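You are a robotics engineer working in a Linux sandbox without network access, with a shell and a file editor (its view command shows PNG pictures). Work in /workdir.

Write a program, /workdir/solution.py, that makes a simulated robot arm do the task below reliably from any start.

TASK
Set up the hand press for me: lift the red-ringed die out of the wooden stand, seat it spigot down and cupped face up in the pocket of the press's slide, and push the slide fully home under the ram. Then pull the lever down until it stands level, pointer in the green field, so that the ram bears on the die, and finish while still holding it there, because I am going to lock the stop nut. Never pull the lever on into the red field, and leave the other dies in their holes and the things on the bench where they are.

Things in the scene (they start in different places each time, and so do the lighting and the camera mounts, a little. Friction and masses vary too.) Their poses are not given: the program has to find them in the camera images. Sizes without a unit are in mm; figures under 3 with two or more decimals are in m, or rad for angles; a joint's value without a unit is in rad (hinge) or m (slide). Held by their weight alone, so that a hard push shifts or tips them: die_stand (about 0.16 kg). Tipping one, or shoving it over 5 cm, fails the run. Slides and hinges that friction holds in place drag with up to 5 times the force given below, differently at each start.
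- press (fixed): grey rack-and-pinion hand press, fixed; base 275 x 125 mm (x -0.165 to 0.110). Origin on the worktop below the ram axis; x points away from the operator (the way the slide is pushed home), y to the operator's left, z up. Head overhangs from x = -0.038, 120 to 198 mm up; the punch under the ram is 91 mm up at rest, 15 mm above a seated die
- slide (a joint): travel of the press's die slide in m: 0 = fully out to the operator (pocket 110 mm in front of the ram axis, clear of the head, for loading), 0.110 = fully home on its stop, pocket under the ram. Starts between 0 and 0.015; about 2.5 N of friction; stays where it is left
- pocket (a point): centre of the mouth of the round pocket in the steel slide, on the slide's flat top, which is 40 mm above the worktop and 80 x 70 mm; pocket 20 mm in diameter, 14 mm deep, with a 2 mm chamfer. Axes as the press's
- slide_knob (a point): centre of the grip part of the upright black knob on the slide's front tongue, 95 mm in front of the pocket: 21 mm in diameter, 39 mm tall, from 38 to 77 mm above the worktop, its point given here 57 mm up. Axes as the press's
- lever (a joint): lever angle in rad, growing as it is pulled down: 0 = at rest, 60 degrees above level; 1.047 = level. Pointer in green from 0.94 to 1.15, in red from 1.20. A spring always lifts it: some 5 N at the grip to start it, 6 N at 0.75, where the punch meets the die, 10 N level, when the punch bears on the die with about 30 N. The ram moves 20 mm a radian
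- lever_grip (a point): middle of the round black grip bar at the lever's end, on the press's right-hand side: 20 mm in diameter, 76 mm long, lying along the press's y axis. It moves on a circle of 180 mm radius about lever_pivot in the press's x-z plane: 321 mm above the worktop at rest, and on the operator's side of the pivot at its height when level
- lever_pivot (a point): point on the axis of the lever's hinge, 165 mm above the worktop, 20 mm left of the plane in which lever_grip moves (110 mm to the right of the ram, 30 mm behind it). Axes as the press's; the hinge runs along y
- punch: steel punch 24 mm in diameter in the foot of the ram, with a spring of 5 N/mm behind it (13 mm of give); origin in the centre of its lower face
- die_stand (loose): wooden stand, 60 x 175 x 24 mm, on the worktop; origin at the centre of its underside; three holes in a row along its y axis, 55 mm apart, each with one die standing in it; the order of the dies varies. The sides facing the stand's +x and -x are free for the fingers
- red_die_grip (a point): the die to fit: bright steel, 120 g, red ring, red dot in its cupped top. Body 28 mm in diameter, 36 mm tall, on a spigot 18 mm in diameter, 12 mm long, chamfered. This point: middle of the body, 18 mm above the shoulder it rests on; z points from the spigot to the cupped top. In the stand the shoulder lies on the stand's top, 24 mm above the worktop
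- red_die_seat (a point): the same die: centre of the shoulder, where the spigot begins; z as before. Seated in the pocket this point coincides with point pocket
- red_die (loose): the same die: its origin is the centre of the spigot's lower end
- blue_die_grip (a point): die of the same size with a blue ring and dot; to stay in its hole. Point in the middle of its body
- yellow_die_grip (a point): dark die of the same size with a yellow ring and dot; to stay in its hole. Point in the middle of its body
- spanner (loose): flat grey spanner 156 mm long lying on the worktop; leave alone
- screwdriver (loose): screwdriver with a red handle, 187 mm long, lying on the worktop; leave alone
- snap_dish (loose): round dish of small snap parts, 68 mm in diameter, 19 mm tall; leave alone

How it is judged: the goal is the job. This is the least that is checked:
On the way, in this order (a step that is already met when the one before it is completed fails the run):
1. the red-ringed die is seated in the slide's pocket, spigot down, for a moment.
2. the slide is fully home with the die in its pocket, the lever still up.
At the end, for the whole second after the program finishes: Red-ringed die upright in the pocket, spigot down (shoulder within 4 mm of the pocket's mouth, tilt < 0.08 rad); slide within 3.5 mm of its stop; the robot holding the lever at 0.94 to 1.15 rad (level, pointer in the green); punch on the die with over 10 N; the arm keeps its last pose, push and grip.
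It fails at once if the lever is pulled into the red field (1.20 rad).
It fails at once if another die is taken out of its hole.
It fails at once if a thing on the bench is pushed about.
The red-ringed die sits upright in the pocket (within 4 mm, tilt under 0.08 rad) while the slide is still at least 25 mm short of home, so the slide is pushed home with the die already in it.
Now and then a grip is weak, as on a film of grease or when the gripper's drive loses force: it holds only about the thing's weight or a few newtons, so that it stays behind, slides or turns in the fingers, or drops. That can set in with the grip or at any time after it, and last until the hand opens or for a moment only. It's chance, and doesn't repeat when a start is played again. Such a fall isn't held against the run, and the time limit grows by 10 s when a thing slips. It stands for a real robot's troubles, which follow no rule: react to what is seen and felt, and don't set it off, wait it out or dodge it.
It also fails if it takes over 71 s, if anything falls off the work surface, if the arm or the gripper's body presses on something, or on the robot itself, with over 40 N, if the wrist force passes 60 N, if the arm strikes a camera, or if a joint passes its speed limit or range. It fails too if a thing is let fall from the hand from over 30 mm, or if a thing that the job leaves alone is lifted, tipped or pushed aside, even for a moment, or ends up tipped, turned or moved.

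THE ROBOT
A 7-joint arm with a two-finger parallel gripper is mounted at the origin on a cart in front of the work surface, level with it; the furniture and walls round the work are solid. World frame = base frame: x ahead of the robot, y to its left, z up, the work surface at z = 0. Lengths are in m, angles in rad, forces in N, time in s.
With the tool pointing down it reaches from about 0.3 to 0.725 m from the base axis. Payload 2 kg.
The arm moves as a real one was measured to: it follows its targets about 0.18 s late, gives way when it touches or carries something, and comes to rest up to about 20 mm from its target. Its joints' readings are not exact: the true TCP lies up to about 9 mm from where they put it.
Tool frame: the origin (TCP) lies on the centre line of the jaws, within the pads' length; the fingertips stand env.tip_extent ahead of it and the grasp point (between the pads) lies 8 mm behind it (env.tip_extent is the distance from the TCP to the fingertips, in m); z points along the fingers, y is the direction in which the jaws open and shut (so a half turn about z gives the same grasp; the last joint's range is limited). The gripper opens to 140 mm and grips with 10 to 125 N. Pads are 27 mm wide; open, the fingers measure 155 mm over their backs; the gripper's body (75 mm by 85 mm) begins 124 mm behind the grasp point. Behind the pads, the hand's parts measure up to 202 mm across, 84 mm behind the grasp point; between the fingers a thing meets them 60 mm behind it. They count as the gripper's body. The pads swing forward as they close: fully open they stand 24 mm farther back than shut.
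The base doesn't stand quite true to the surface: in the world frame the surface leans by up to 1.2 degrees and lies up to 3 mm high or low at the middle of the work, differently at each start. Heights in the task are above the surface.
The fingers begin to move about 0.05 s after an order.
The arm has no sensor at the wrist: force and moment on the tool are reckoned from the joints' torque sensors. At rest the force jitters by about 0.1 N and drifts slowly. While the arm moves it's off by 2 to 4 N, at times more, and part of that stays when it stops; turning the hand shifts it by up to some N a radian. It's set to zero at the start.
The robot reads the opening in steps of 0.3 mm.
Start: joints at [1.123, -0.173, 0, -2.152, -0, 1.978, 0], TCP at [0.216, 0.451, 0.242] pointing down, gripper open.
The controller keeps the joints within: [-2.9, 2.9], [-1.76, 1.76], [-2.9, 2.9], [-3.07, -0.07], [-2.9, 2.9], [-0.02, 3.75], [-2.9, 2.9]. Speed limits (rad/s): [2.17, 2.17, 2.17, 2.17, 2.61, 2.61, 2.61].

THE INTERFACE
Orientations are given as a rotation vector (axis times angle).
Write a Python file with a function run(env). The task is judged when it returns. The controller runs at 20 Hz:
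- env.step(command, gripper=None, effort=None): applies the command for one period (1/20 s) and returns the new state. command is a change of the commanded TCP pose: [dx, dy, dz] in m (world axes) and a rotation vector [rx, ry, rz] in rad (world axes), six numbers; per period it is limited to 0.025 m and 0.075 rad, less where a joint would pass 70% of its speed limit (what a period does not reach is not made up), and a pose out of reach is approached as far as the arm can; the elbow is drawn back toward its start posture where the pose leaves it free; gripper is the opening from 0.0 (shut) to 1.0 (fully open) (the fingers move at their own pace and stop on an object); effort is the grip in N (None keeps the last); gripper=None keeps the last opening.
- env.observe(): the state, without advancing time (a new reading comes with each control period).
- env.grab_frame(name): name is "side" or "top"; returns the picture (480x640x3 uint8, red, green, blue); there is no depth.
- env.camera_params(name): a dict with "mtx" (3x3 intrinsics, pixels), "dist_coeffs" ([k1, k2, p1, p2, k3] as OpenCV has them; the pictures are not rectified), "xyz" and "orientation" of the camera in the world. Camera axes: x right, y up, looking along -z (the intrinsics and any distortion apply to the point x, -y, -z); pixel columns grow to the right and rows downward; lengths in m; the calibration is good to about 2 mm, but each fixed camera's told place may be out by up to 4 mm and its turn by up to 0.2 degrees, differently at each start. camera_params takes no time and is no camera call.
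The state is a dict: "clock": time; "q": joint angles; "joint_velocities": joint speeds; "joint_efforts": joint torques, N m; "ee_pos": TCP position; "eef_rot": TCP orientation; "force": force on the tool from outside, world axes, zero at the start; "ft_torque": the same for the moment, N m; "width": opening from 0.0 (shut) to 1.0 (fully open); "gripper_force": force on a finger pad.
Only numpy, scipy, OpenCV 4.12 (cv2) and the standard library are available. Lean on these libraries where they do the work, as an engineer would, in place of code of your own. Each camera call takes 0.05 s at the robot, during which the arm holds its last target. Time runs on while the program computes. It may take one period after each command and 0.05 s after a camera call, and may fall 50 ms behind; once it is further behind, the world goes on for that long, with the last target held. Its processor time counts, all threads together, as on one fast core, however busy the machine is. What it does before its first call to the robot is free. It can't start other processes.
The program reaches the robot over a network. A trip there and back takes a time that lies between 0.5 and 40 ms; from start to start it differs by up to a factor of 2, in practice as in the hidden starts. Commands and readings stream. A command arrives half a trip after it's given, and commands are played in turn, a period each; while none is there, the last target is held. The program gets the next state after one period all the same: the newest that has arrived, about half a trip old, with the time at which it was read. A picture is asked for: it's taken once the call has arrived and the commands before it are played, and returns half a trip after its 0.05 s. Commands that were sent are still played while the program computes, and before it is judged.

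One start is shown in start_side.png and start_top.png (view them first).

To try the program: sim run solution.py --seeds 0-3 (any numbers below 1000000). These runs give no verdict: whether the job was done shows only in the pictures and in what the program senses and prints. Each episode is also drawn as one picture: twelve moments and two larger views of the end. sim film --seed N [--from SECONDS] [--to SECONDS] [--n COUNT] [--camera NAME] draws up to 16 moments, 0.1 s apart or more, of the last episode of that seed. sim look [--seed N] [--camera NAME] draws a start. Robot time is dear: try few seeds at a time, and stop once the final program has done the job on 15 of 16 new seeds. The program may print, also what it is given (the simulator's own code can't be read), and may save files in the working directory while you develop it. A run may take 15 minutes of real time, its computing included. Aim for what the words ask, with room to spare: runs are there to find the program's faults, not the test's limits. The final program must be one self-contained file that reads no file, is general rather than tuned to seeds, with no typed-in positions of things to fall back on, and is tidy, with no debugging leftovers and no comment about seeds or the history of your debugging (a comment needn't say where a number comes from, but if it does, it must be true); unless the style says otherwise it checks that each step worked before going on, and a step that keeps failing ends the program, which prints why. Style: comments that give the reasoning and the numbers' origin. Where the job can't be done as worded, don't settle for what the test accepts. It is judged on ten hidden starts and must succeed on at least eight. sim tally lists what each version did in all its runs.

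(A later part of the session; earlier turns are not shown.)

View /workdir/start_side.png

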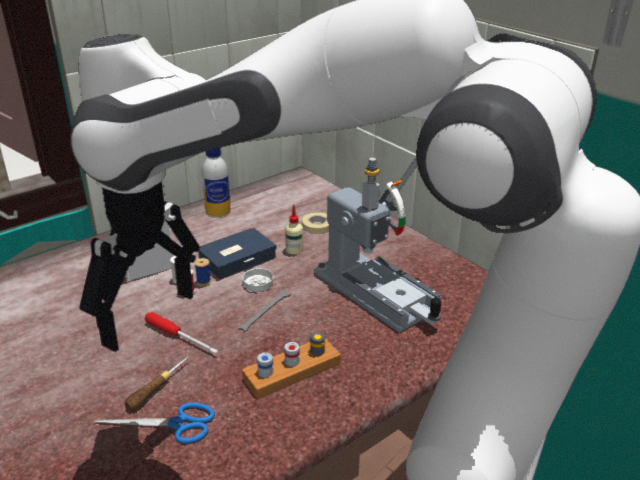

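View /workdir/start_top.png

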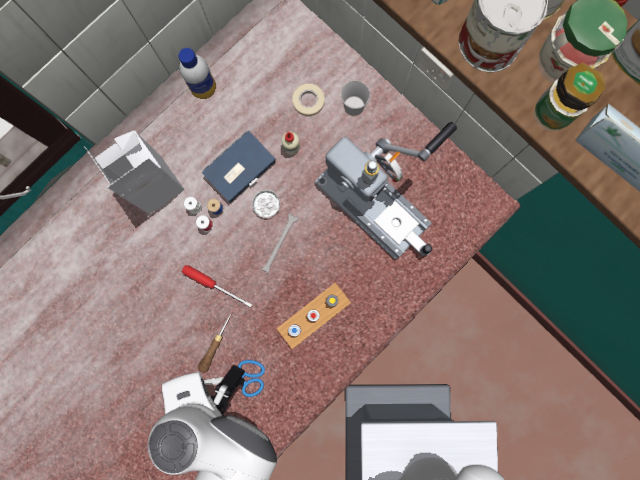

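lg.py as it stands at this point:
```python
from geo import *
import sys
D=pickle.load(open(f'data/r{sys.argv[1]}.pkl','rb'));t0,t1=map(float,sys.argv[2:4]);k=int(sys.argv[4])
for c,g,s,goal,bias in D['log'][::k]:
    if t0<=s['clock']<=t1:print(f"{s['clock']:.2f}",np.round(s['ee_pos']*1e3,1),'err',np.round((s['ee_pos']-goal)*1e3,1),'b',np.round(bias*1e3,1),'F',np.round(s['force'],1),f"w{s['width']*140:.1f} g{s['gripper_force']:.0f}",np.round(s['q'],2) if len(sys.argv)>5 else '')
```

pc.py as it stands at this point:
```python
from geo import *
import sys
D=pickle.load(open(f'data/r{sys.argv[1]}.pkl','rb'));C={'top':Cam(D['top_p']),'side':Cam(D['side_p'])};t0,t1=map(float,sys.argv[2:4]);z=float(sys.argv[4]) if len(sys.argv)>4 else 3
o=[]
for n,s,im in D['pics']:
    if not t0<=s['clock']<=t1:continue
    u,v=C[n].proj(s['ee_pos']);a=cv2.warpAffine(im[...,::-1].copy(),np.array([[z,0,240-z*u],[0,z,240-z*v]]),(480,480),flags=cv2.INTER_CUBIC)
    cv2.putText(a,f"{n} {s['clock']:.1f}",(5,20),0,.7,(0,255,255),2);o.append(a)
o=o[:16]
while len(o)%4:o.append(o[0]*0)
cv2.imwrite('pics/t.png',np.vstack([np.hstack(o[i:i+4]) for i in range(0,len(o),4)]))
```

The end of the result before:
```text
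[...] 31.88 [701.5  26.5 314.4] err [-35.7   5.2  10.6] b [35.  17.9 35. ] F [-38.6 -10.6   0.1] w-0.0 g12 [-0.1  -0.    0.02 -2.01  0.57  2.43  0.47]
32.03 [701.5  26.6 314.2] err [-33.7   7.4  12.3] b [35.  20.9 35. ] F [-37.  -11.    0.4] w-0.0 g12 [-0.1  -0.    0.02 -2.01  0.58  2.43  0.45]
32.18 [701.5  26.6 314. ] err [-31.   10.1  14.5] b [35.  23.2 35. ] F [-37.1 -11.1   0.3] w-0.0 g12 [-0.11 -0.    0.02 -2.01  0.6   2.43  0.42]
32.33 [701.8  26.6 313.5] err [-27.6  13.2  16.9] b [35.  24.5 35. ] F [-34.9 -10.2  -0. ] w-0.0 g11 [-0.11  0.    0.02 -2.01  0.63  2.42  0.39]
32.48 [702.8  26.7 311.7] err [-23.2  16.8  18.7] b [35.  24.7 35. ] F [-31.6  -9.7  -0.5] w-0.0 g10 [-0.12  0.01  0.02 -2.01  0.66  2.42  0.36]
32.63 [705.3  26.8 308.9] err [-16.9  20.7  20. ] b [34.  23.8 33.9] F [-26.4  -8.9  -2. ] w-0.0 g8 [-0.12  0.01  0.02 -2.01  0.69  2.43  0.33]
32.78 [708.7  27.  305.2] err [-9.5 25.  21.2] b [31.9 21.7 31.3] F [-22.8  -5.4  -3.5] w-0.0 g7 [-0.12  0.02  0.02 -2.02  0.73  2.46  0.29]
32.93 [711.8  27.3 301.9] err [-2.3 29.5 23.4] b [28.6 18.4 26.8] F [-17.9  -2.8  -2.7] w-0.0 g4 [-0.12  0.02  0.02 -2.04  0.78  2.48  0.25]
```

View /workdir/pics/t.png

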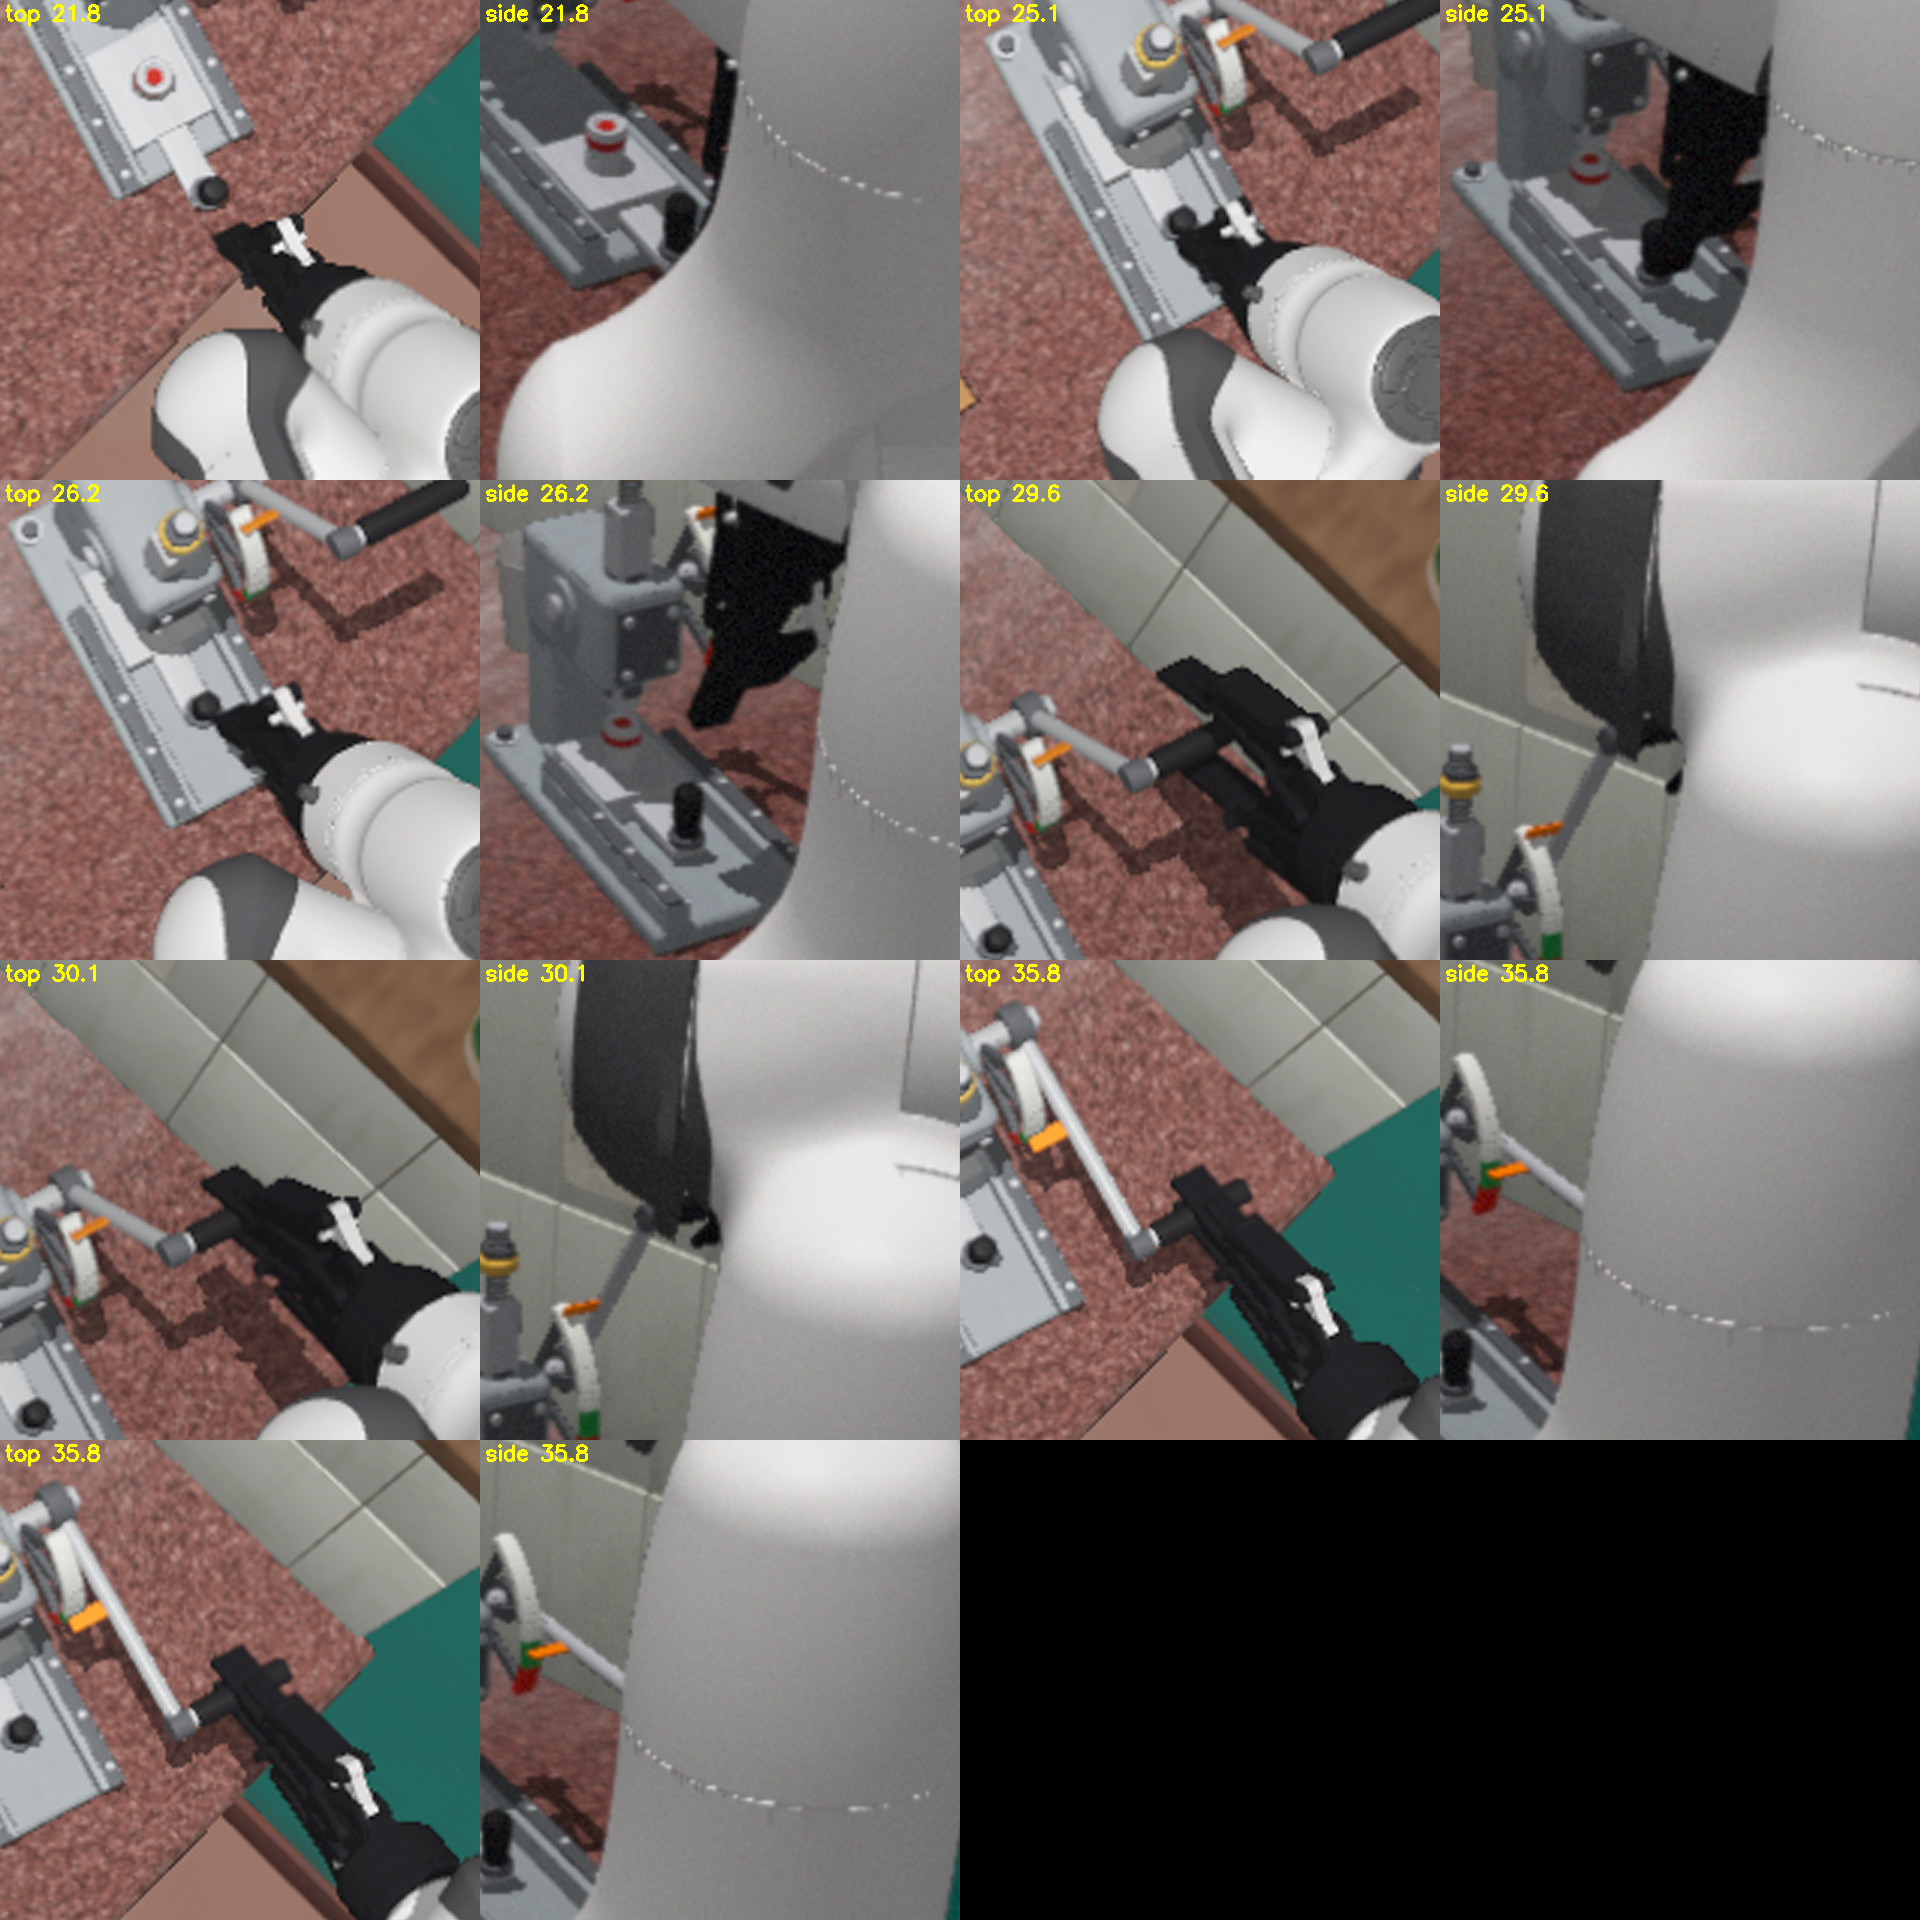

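```bash
cd /workdir; python3 lg.py 81365 3 19.5 3; echo; python3 lg.py 81365 21.5 25.2 4;echo; python3 lg.py 81365 29 36 5
```

```bash
cd /workdir; python3 pc.py 46338 0.5 20 5
```

View /workdir/pics/t.png

```text
3.14 [428.7 303.8  95.9] err [-8.1  1.4 -2.4] b [ 9.9 -1.4  0.4] F [  1.8 -11.3   1.1] w59.9 g0 
3.29 [435.8 302.5  94.4] err [-1.7  0.4 -3.5] b [11.6 -1.1  2.4] F [ 1.9 -9.1  1.5] w59.9 g0 
3.44 [440.2 302.6  95.1] err [ 2.7  0.5 -2.8] b [11.5 -1.2  4. ] F [ 1.  -9.5  1.2] w59.9 g0 
3.59 [441.8 302.8  96.8] err [ 4.4  0.8 -1.1] b [ 9.9 -1.6  5.2] F [ 1.4 -8.2  1.1] w59.9 g0 
3.74 [442.3 302.5  97.4] err [ 4.8  0.4 -0.5] b [ 7.9 -2.1  5.7] F [ 1.5 -8.9 -0. ] w59.9 g0 
3.89 [442.5 302.1  97.5] err [ 5.  -0.  -0.4] b [ 5.7 -2.3  6. ] F [ 1.9 -9.7  0.7] w59.9 g0 
4.04 [442.1 302.3  97.6] err [ 4.7  0.2 -0.3] b [ 3.6 -2.3  6.3] F [ 1.7 -8.7  1.1] w59.9 g0 
4.19 [441.2 303.3  97.6] err [ 3.7  1.2 -0.3] b [ 1.7 -2.7  6.5] F [ 2.3 -8.5  1. ] w59.9 g0 
4.34 [440.3 304.2  97.7] err [ 2.8  2.1 -0.3] b [ 0.1 -3.6  6.7] F [ 2.5 -9.4 -0. ] w59.9 g0 
4.49 [439.9 304.6  97.7] err [ 2.4  2.6 -0.3] b [-1.2 -4.8  6.9] F [ 2.9 -9.7  0.5] w59.9 g0 
4.64 [439.6 304.3  97.4] err [ 2.1  2.3 -0.6] b [-2.5 -6.1  7.1] F [  2.1 -10.    0.7] w59.9 g0 
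4.94 [437.5 302.1  97.2] err [-0.3  0.1 -0.2] b [-3.5 -7.1  7.7] F [ 2.3 -8.6  0.4] w59.9 g0 
5.09 [436.9 301.5  97.7] err [-3.7 -0.3  6.1] b [-3.3 -7.   8.1] F [ 2.5 -9.3  1.2] w59.9 g0 
5.24 [436.2 300.1  96.7] err [-5.5 -1.5  7.5] b [-2.3 -6.4  7.1] F [ 2.7 -9.1  1.6] w59.9 g0 
5.39 [435.2 298.5  95.4] err [-6.4 -3.2  9.8] b [-0.  -5.3  4.7] F [ 3.1 -8.4  1.8] w59.9 g0 
5.54 [435.6 298.   93.6] err [-6.  -3.7 15.1] b [ 2.7 -3.7  1.9] F [ 2.9 -9.8  1.6] w59.9 g0 
5.69 [437.6 299.1  87.2] err [-4.  -2.7 17.7] b [ 5.  -2.1 -1.5] F [  2.1 -10.6   1.7] w59.9 g0 
5.84 [439.8 300.5  75.5] err [-1.8 -1.4 15.1] b [ 6.5 -1.  -4.7] F [ 3.8 -8.9  2.4] w59.9 g0 
5.99 [441.3 301.2  61.5] err [-0.3 -0.8  8.2] b [ 7.3 -0.3 -6.7] F [ 2.7 -7.9  2.1] w59.9 g0 
6.14 [442.  301.3  49.4] err [ 0.4 -0.7 -0.3] b [ 7.3  0.2 -6.4] F [ 3.3 -9.3  2. ] w59.9 g0 
6.29 [441.9 301.3  42.5] err [ 0.4 -0.7 -6.9] b [ 7.   0.7 -4.2] F [ 3.2 -8.6  1.3] w59.9 g0 
6.44 [441.9 301.3  41.7] err [ 0.3 -0.7 -7.7] b [ 6.7  1.3 -1.2] F [ 2.8 -9.1  2.2] w59.9 g0 
6.59 [441.9 301.3  41.7] err [ 0.3 -0.8 -7.7] b [6.5 1.8 2. ] F [ 2.4 -9.4  2.8] w59.9 g0 
6.74 [442.  301.4  42. ] err [ 0.4 -0.6 -7.4] b [6.3 2.3 5.1] F [ 1.8 -9.3  1.4] w59.9 g1 
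6.89 [442.3 301.7  42.8] err [ 0.7 -0.3 -6.7] b [5.9 2.7 8. ] F [ 1.3 -8.8  0.7] w59.9 g1 
7.04 [443.3 303.5  46.2] err [ 1.8  1.5 -3.2] b [ 5.2  2.6 10.5] F [  2.2 -10.1   0.9] w59.9 g0 
7.19 [444.4 306.   50.5] err [2.8 4.  1. ] b [ 4.1  1.3 11.4] F [ 3.  -8.5  0.9] w59.9 g0 
7.34 [444.8 307.2  52.6] err [3.3 5.2 3.1] b [ 2.6 -0.6 10.3] F [  2.9 -10.5   0.4] w59.9 g0 
7.49 [444.8 307.2  52.7] err [3.2 5.2 3.2] b [ 1.1 -2.9  8.8] F [  3.4 -10.1   0.5] w59.9 g0 
7.64 [444.3 306.   52.6] err [2.8 4.  3.1] b [-0.4 -5.   7.3] F [ 4.1 -8.5  0.6] w59.9 g0 
7.94 [442.2 303.   50.7] err [0.6 1.  1.2] b [-0.8 -5.6  6.8] F [ 3.7 -9.1  1. ] w56.1 g0 
8.09 [442.1 302.8  51.1] err [0.5 0.7 1.6] b [-0.8 -5.6  6.8] F [ 3.9 -7.9  1.5] w24.8 g60 
8.24 [441.5 302.6  50.8] err [-0.  -0.  -0.2] b [-0.7 -6.2  5.4] F [ 2.8 -9.2  2.9] w24.8 g60 
8.39 [441.5 302.6  50.8] err [-0.   0.  -3.3] b [-0.7 -6.2  5.4] F [ 2.4 -9.3  2.6] w24.8 g60 
8.54 [441.5 302.6  50.9] err [-0.   0.1 -8.9] b [-0.7 -6.2  6. ] F [ 2.8 -8.8  1.5] w24.8 g60 
8.69 [440.9 301.   51.7] err [ -0.7  -1.5 -14.1] b [-0.6 -5.9  8.1] F [ 2.3 -9.2 -0.4] w24.8 g60 
8.84 [441.  300.6  56.9] err [ -0.6  -1.8 -13. ] b [-0.1 -5.  11.7] F [ 2.5 -8.2 -0.7] w24.8 g60 
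8.99 [441.1 299.7  65.6] err [-0.5 -2.7 -8.6] b [ 0.3 -3.9 14.8] F [ 2.5 -9.5  0.3] w24.8 g60 
9.14 [442.1 298.7  74.4] err [  0.4  -3.3 -33.9] b [ 0.5 -2.4 15.7] F [ 2.9 -9.1 -1.7] w24.8 g60 
9.29 [444.4 297.8  94.4] err [  2.5  -3.8 -26.4] b [ 0.5 -2.4 15.7] F [  4.3 -10.1  -2.8] w24.8 g60 
9.44 [447.2 299.3 121.9] err [1.8 3.2 1. ] b [-0.8 -1.3 18.3] F [ 2.  -8.1  1.3] w24.8 g60 
9.59 [448.9 300.  133.8] err [-3.7 15.6 12.8] b [-3.  -1.  15.8] F [ 1.9 -8.6  1.2] w24.8 g60 
9.74 [449.8 294.1 133.2] err [-13.8  26.9  12. ] b [-3.5 -1.6 14.1] F [ 2.4 -7.1  0.4] w24.8 g60 
9.89 [457.5 280.8 127. ] err [-20.   35.6   5.5] b [-3.5 -1.6 14.1] F [ 1.4 -8.3  1.1] w24.8 g60 
10.04 [473.5 259.  124.8] err [-20.1  39.3   3. ] b [-3.5 -1.6 14.1] F [ 3.4 -6.4  0.1] w24.8 g60 
10.19 [491.2 232.7 125.7] err [-19.9  40.8   3.5] b [-3.5 -1.6 14.1] F [ 2.8 -6.6  0.1] w24.8 g60 
10.34 [508.7 203.6 127. ] err [-20.3  40.1   4.5] b [-3.5 -1.6 14.1] F [ 2.4 -6.1 -0.4] w24.8 g60 
10.49 [526.4 171.5 128.5] err [-20.2  35.7   5.7] b [-3.5 -1.6 14.1] F [ 3.8 -5.8 -0.4] w24.8 g60 
10.64 [538.6 145.2 128.6] err [-24.1  35.    5.4] b [-3.5 -1.6 14.1] F [ 4.7 -5.8 -0.2] w24.8 g60 
10.79 [549.  123.6 128.9] err [-27.6  35.3   5.5] b [-3.5 -1.6 14.1] F [ 3.8 -4.6 -0.4] w24.8 g60 
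10.94 [556.6 106.1 129.9] err [-30.8  35.    6.2] b [-3.5 -1.6 14.1] F [ 3.8 -2.9 -0.7] w24.8 g60 
11.09 [560.5  91.7 129.5] err [-34.3  32.3   5.7] b [-3.5 -1.6 14.1] F [ 2.7 -3.  -0.6] w24.8 g60 
11.24 [566.9  79.2 132.1] err [-31.4  25.3   8.2] b [ 0.  -4.2 13.1] F [ 1.9 -3.7 -0.7] w24.8 g60 
11.39 [573.6  72.4 133.7] err [-24.8  18.8  11.5] b [ 10.1 -11.5   9.5] F [ 2.7 -1.5  0.2] w24.8 g60 
11.54 [581.7  67.9 131.6] err [-16.7  14.2  16.6] b [ 18.5 -18.1   5.7] F [ 3.3 -0.8  1.1] w24.8 g60 
11.69 [590.8  59.2 123.9] err [-7.6  5.5 18. ] b [ 23.8 -22.6   2. ] F [ 3.  -2.2  1.3] w24.8 g60 
11.84 [596.9  52.2 111. ] err [-1.5 -1.6 10.7] b [ 26.  -23.9  -1.3] F [ 2.9 -3.2  0.1] w24.8 g60 
11.99 [598.8  50.4  97.3] err [ 0.4 -3.4 -2.5] b [ 26.4 -22.6  -2.5] F [ 2.9 -2.1 -0.8] w24.8 g60 
12.14 [599.4  51.6  89.8] err [  1.   -2.2 -10.1] b [ 26.  -21.1  -0. ] F [ 3.1 -2.  -0.3] w24.8 g60 
12.29 [600.7  53.3  89.4] err [  2.3  -0.6 -10.5] b [ 25.2 -20.2   4.1] F [ 1.6 -0.7  0.1] w24.8 g58 
12.44 [602.7  53.5  90.3] err [ 4.3 -0.4 -9.6] b [ 23.7 -19.9   8.1] F [ 2.3 -0.9 -0.5] w24.8 g58 
12.59 [604.2  53.8  92.4] err [ 5.8 -0.1 -7.5] b [ 21.6 -19.6  11.8] F [ 3.  -0.8 -0.5] w24.8 g58 
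12.74 [605.9  54.6  97. ] err [ 7.5  0.8 -2.9] b [ 19.  -19.8  14.3] F [ 2.8 -0.8 -0.2] w24.8 g58 
12.89 [607.3  55.4 101.9] err [8.9 1.6 2. ] b [ 15.7 -20.5  14.9] F [ 2.8 -2.5  0.1] w24.8 g58 
13.04 [605.4  55.9 103.9] err [7.  2.  4.1] b [ 12.3 -21.5  13.5] F [ 3.8 -2.5 -0.1] w24.8 g58 
13.19 [601.5  55.4 103.3] err [3.1 1.6 3.4] b [  9.9 -22.6  11.7] F [ 3.2 -1.7  0.8] w24.8 g58 
13.34 [598.1  54.4 101.5] err [-0.3  0.6  1.7] b [  8.9 -23.4  10.3] F [ 0.9 -1.9  0.7] w24.8 g58 
13.57 [595.6  53.4  99.1] err [-2.2  0.   2.2] b [  9.6 -23.5   9.8] F [ 2.3 -1.4  0.4] w24.8 g58 
13.72 [595.1  53.3  98.3] err [-1.1  1.1  9.6] b [ 11.  -23.2  10.4] F [ 3.7 -1.5 -0. ] w24.8 g58 
13.88 [593.   52.6  95.6] err [-3.   0.5  7.7] b [ 12.3 -23.3   8.7] F [2.5 0.3 1.3] w24.8 g58 
14.03 [591.   51.9  93.1] err [-5.  -0.2  5.2] b [ 14.1 -23.5   6. ] F [ 2.3 -0.7  0. ] w24.8 g58 
14.18 [591.   51.5  91.2] err [-5.  -0.5  3.4] b [ 16.3 -23.3   3.9] F [ 2.5 -1.2  1.2] w24.8 g58 
14.32 [591.   51.3  88.5] err [-5.1 -0.8  0.6] b [ 18.4 -22.8   2.7] F [ 2.3 -1.8  0.3] w24.8 g58 
14.47 [590.8  51.3  85.9] err [-5.2 -0.8 -2. ] b [ 20.7 -22.2   2.9] F [ 3.  -2.6  0.5] w24.8 g58 
14.62 [591.   51.6  84.6] err [-5.1 -0.4 -3.3] b [ 22.9 -21.7   4.2] F [ 2.1 -2.7 -0.2] w24.8 g58 
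14.78 [593.1  52.1  85.7] err [-2.9  0.1 -2.2] b [ 24.9 -21.6   5.6] F [ 2.7 -1.2 -0.4] w24.8 g58 
14.93 [596.1  52.3  87.6] err [ 0.   0.3 -0.3] b [ 25.9 -21.7   6.5] F [ 2.7 -2.1 -0.7] w24.8 g58 
15.07 [598.4  52.2  89. ] err [2.3 0.1 1.1] b [ 25.4 -21.9   6.4] F [ 1.7 -2.5  0.7] w24.8 g58 
15.22 [599.1  52.   89.3] err [ 3.  -0.1  1.4] b [ 24.1 -21.9   5.5] F [ 1.1 -2.4  0.9] w24.8 g58 
15.53 [598.6  52.1  88.2] err [2.6 0.2 1.4] b [ 22.7 -21.9   4.8] F [ 1.2 -2.8 -0.2] w24.8 g58 
15.68 [598.4  52.3  87.7] err [2.4 0.8 3.5] b [ 21.4 -21.9   4.6] F [ 3.  -2.  -0.2] w24.8 g58 
15.82 [597.6  52.3  85.7] err [1.7 0.8 4.4] b [ 20.3 -22.4   4.4] F [ 1.7 -1.7 -0.3] w24.8 g58 
15.97 [596.4  52.   82.9] err [0.5 0.4 5.2] b [ 19.5 -22.9   4.4] F [ 2.9 -0.1  0.2] w24.8 g58 
16.12 [595.   51.7  79.3] err [-0.9  0.1  5.4] b [ 19.4 -23.1   4.4] F [ 1.8 -1.   0.5] w24.8 g58 
16.27 [594.7  51.2  75.7] err [-1.2 -0.4  5.5] b [ 20.2 -23.1   4.4] F [ 2.8 -1.3  1.4] w24.8 g58 
16.43 [595.1  51.1  71.9] err [-0.8 -0.5  5.5] b [ 21.  -22.7   4.4] F [ 2.3 -1.4 -0.4] w24.8 g58 
16.57 [595.6  51.5  67.9] err [-0.3 -0.2  5.3] b [ 21.4 -22.4   4.4] F [ 3.4 -1.7  0.3] w24.8 g58 
16.73 [595.9  51.9  64.1] err [0.  0.2 5.2] b [ 21.5 -22.4   4.4] F [-0.2 -1.1  5.5] w25.1 g57 
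16.88 [597.3  52.3  64.2] err [1.5 0.5 9.1] b [ 21.1 -22.7   4.4] F [ 0.7 -2.5  4.3] w25.1 g57 
17.02 [597.6  52.4  64.1] err [ 1.8  0.5 12.7] b [ 20.2 -23.1   4.4] F [-0.3 -3.   6.4] w25.1 g57 
17.18 [598.2  52.6  63.9] err [ 2.3  0.7 16.2] b [ 19.1 -23.6   4.4] F [-1.2 -2.6  8. ] w25.1 g58 
17.32 [598.8  53.   63.5] err [ 3.   1.1 17.1] b [ 18.7 -23.8   4.4] F [-1.3 -2.9  8.8] w25.1 g58 
17.55 [599.4  53.3  63. ] err [2.1 0.9 9.6] b [ 17.2 -24.6  -1.9] F [-1.9 -4.5  8.3] w25.1 g59 
17.70 [599.4  53.3  62.9] err [0.6 0.3 2.5] b [ 15.6 -25.5  -7.7] F [-2.  -4.1  7.3] w25.1 g58 
17.85 [598.6  53.2  61. ] err [-0.2  0.2  0.5] b [ 15.6 -25.5  -7.7] F [ 2.2 -1.2  1.4] w41.2 g0 
18.00 [598.1  53.6  58.3] err [-0.7  0.6 -2.2] b [ 15.6 -25.5  -7.7] F [ 0.3 -2.6  8.4] w49.9 g3 
18.15 [598.1  53.4  58.3] err [  8.2   4.3 -18.5] b [ 16.3 -26.   -5.5] F [ 0.9 -0.8  7.6] w49.9 g2 
18.30 [599.   51.1  60.5] err [ 23.5   9.9 -48.9] b [ 16.3 -25.9  -5.5] F [ 4.3 -1.8  0.6] w49.9 g0 
18.53 [593.4  39.   93.6] err [ 21.9  -0.1 -24.6] b [ 16.3 -25.9  -5.5] F [ 3.4 -1.4  3.2] w49.9 g0 
18.68 [587.4  36.1 112.1] err [17.6 -2.  -6. ] b [ 11.7 -25.1  -2.3] F [ 1.2 -1.3  3.3] w21.3 g0 
18.83 [580.6  36.5 113.7] err [14.5  0.3 -4.4] b [  6.2 -23.8  -0.3] F [ 3.1 -1.6  1.9] w0.0 g0 
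18.98 [572.2  36.9 111.3] err [11.6  3.6 -6.5] b [  2.6 -23.2   2. ] F [ 2.7 -1.9  0.8] w0.0 g0 
19.13 [563.7  36.1 111.8] err [10.2  6.5 -5.8] b [  0.4 -24.1   4.8] F [ 4.2 -1.8  0.3] w0.0 g0 
19.28 [555.   32.3 114.7] err [ 9.7  7.1 -2.7] b [ -0.8 -25.5   7. ] F [ 3.3 -2.5  0.4] w0.0 g0 
19.43 [545.7  26.1 117.8] err [9.6 5.8 0.7] b [ -1.6 -26.7   7.9] F [ 4.5 -2.8  1.4] w0.0 g0 

21.58 [470.1  -6.4  66. ] err [-11.3   1.7  -0.5] b [ 15.6 -23.4  -2.8] F [  2.6 -10.1  -0.4] w0.0 g0 
21.78 [473.4  -8.4  63. ] err [-7.9 -0.3 -3.5] b [ 21.1 -24.1  -1.3] F [ 2.7 -8.5  0. ] w0.0 g0 
22.13 [482.   -8.7  65.6] err [-11.8  -7.1  -1. ] b [ 21.1 -24.2   0.1] F [  1.2 -10.3  -1.3] w0.0 g0 
22.33 [491.3  -4.2  68. ] err [-14.8  -9.    1.4] b [ 20.8 -23.6   0.2] F [  2.6 -10.1  -0.3] w0.0 g0 
22.53 [500.6   0.5  67.9] err [-18.  -10.9   1.3] b [ 20.5 -22.9  -1. ] F [ -2.  -11.9   3.2] w-0.0 g2 
22.73 [511.5   6.2  68.1] err [-19.5 -11.6   1.4] b [ 20.1 -22.2  -2.2] F [ -0.9 -12.    2.2] w-0.0 g2 
22.93 [524.3  13.   68.2] err [-19.1 -11.3   1.5] b [ 19.7 -21.4  -3.4] F [ -1.8 -11.5   2.6] w-0.0 g2 
23.13 [537.3  19.9  68.3] err [-18.5 -10.9   1.6] b [ 19.4 -20.8  -4.7] F [ -0.4 -11.2   3. ] w-0.0 g2 
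23.33 [549.3  26.3  67.2] err [-18.9 -10.9   0.5] b [ 19.  -20.2  -5.8] F [ -0.5 -12.4   3.6] w-0.0 g2 
23.53 [560.7  32.5  65.4] err [-12.9  -7.5  -1.3] b [ 18.8 -19.6  -5.7] F [ -0.2 -11.9   3.4] w-0.0 g2 
23.73 [567.9  36.5  64.1] err [-11.   -6.3  -2.7] b [ 18.5 -19.2  -4.2] F [ -1.  -13.1   3. ] w-0.0 g2 
23.93 [572.9  39.1  64.3] err [-11.3  -6.5  -2.5] b [ 18.3 -18.8  -2.5] F [ -0.5 -11.    1.5] w-0.0 g2 
24.13 [577.5  41.6  64.5] err [-12.   -6.8  -2.3] b [ 18.1 -18.4  -0.9] F [ -0.1 -12.5   0.9] w-0.0 g2 
24.33 [580.7  43.1  64.4] err [-14.2  -8.   -2.4] b [ 17.9 -18.    0.7] F [ -6.9 -15.7   7.9] w-0.0 g5 
24.53 [580.7  43.2  64.6] err [-19.5 -10.7  -2.2] b [ 17.7 -17.7   2.3] F [ -7.  -15.6   4.7] w-0.0 g5 
24.73 [580.9  43.3  64.7] err [-24.5 -13.4  -2.1] b [ 17.5 -17.3   3.8] F [-10.6 -16.2   5.9] w-0.0 g6 
24.93 [581.2  43.3  64.8] err [-29.6 -16.2  -2.1] b [ 17.3 -16.8   5.2] F [-12.8 -17.2   6.2] w-0.0 g8 

29.18 [703.7 -42.3 306.5] err [ 4.2  1.7 -2.5] b [ 23.4 -22.4   7.5] F [  1.7 -10.4   0.2] w65.1 g0 
29.43 [704.9 -44.5 307.7] err [ 5.4 -0.4 -1.2] b [ 19.8 -23.5   9.2] F [ 2.4 -9.8 -0.2] w65.1 g0 
29.83 [705. -46. 310.] err [ 5.4 -2.   1. ] b [ 17.5 -22.9  10. ] F [ 2.3 -8.6  0.1] w61.0 g0 
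30.08 [700.7 -47.6 307.2] err [ 1.2 -3.5 -1.8] b [ 17.5 -22.9  10. ] F [ 10.3 -10.9  -3.5] w19.0 g29 
30.49 [701.4 -47.5 307.6] err [ 2.6 -3.1 -0.9] b [ 17.8 -22.7  10.1] F [ -0.8 -10.    0.1] w19.0 g30 
30.74 [701.4 -47.6 307.6] err [ 5.3 -1.7  0.9] b [ 17.8 -22.7  10.2] F [-0.8 -9.4  0.9] w19.0 g30 
30.99 [701.2 -47.5 307.5] err [9.9 0.8 4.1] b [ 16.3 -23.5   9. ] F [  2.2 -10.    1.5] w19.0 g30 
31.24 [699.6 -48.2 306.4] err [14.7  3.4  8.1] b [ 12.1 -25.6   5.6] F [ 4.6 -8.5  1. ] w19.0 g30 
31.49 [693.3 -51.4 301.9] err [16.   4.  10.4] b [  6.6 -28.4   0.7] F [ 5.9 -7.8  2.7] w19.0 g31 
31.74 [685.9 -55.3 296. ] err [17.1  4.5 13.1] b [  1.  -31.3  -5.1] F [ 8.2 -6.5  3.9] w19.0 g31 
31.99 [674.2 -61.3 285.8] err [14.1  3.  13.3] b [ -4.3 -34.  -11.6] F [ 8.1 -5.8  4.7] w19.0 g30 
32.24 [660.1 -68.2 270.8] err [ 8.6  0.4 10.4] b [ -7.2 -35.  -15.7] F [ 7.3 -6.4  4.7] w19.0 g30 
32.49 [649.4 -73.5 256.5] err [ 5.7 -0.9  9.4] b [ -8.1 -35.  -17.4] F [ 6.7 -6.2  4.5] w19.0 g30 
32.74 [641.5 -77.2 243.8] err [ 4.6 -1.3 10.9] b [ -8.6 -35.  -18.5] F [13.3 -5.8  3.5] w19.0 g29 
32.99 [635.8 -80.  232. ] err [ 4.3 -1.4 13.6] b [ -9.5 -35.  -20.7] F [12.9 -6.2  5.1] w19.0 g29 
33.24 [630.  -82.9 217.8] err [ 2.6 -2.4 13.5] b [-10.4 -35.  -24.1] F [11.6 -7.8  4.8] w19.0 g29 
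33.49 [625.6 -84.6 204.5] err [ 1.  -2.8 13.3] b [-11.1 -35.  -27.3] F [10.  -7.1  6.2] w19.0 g29 
33.74 [622.9 -85.6 193.6] err [-0.1 -3.1 14.1] b [-11.6 -35.  -31.4] F [ 9.2 -6.   8.1] w19.0 g29 
33.99 [620.7 -86.4 182.1] err [-1.4 -3.5 12.2] b [-12.1 -35.  -35. ] F [ 8.  -7.6  8.7] w19.0 g29 
34.24 [619.3 -86.9 172.5] err [-2.5 -3.9 10. ] b [-12.2 -35.  -35. ] F [ 6.8 -7.2 11.5] w19.0 g29 
34.49 [618.8 -87.1 167.6] err [-2.9 -4.1  9.7] b [-12.3 -35.  -35. ] F [ 6.3 -7.3 13.2] w19.0 g29 
34.74 [618.6 -87.1 164.3] err [-3.1 -4.2  8.4] b [-12.3 -34.9 -35. ] F [ 5.4 -6.4 13.9] w19.0 g29 
34.99 [618.5 -87.2 163.3] err [-3.2 -4.2  7.5] b [-12.3 -34.9 -35. ] F [ 6.3 -7.6 13. ] w19.0 g29 
35.24 [618.5 -87.2 163.3] err [-3.2 -4.2  7.5] b [-12.3 -34.8 -35. ] F [ 6.2 -7.8 12.9] w19.0 g29 
35.49 [618.5 -87.2 163.3] err [-3.2 -4.2  7.5] b [-12.3 -34.7 -35. ] F [ 6.1 -8.1 12.8] w19.0 g29 
35.74 [618.5 -87.1 163.3] err [-3.2 -4.2  7.5] b [-12.3 -34.7 -35. ] F [ 5.8 -8.4 12.8] w19.0 g29
```

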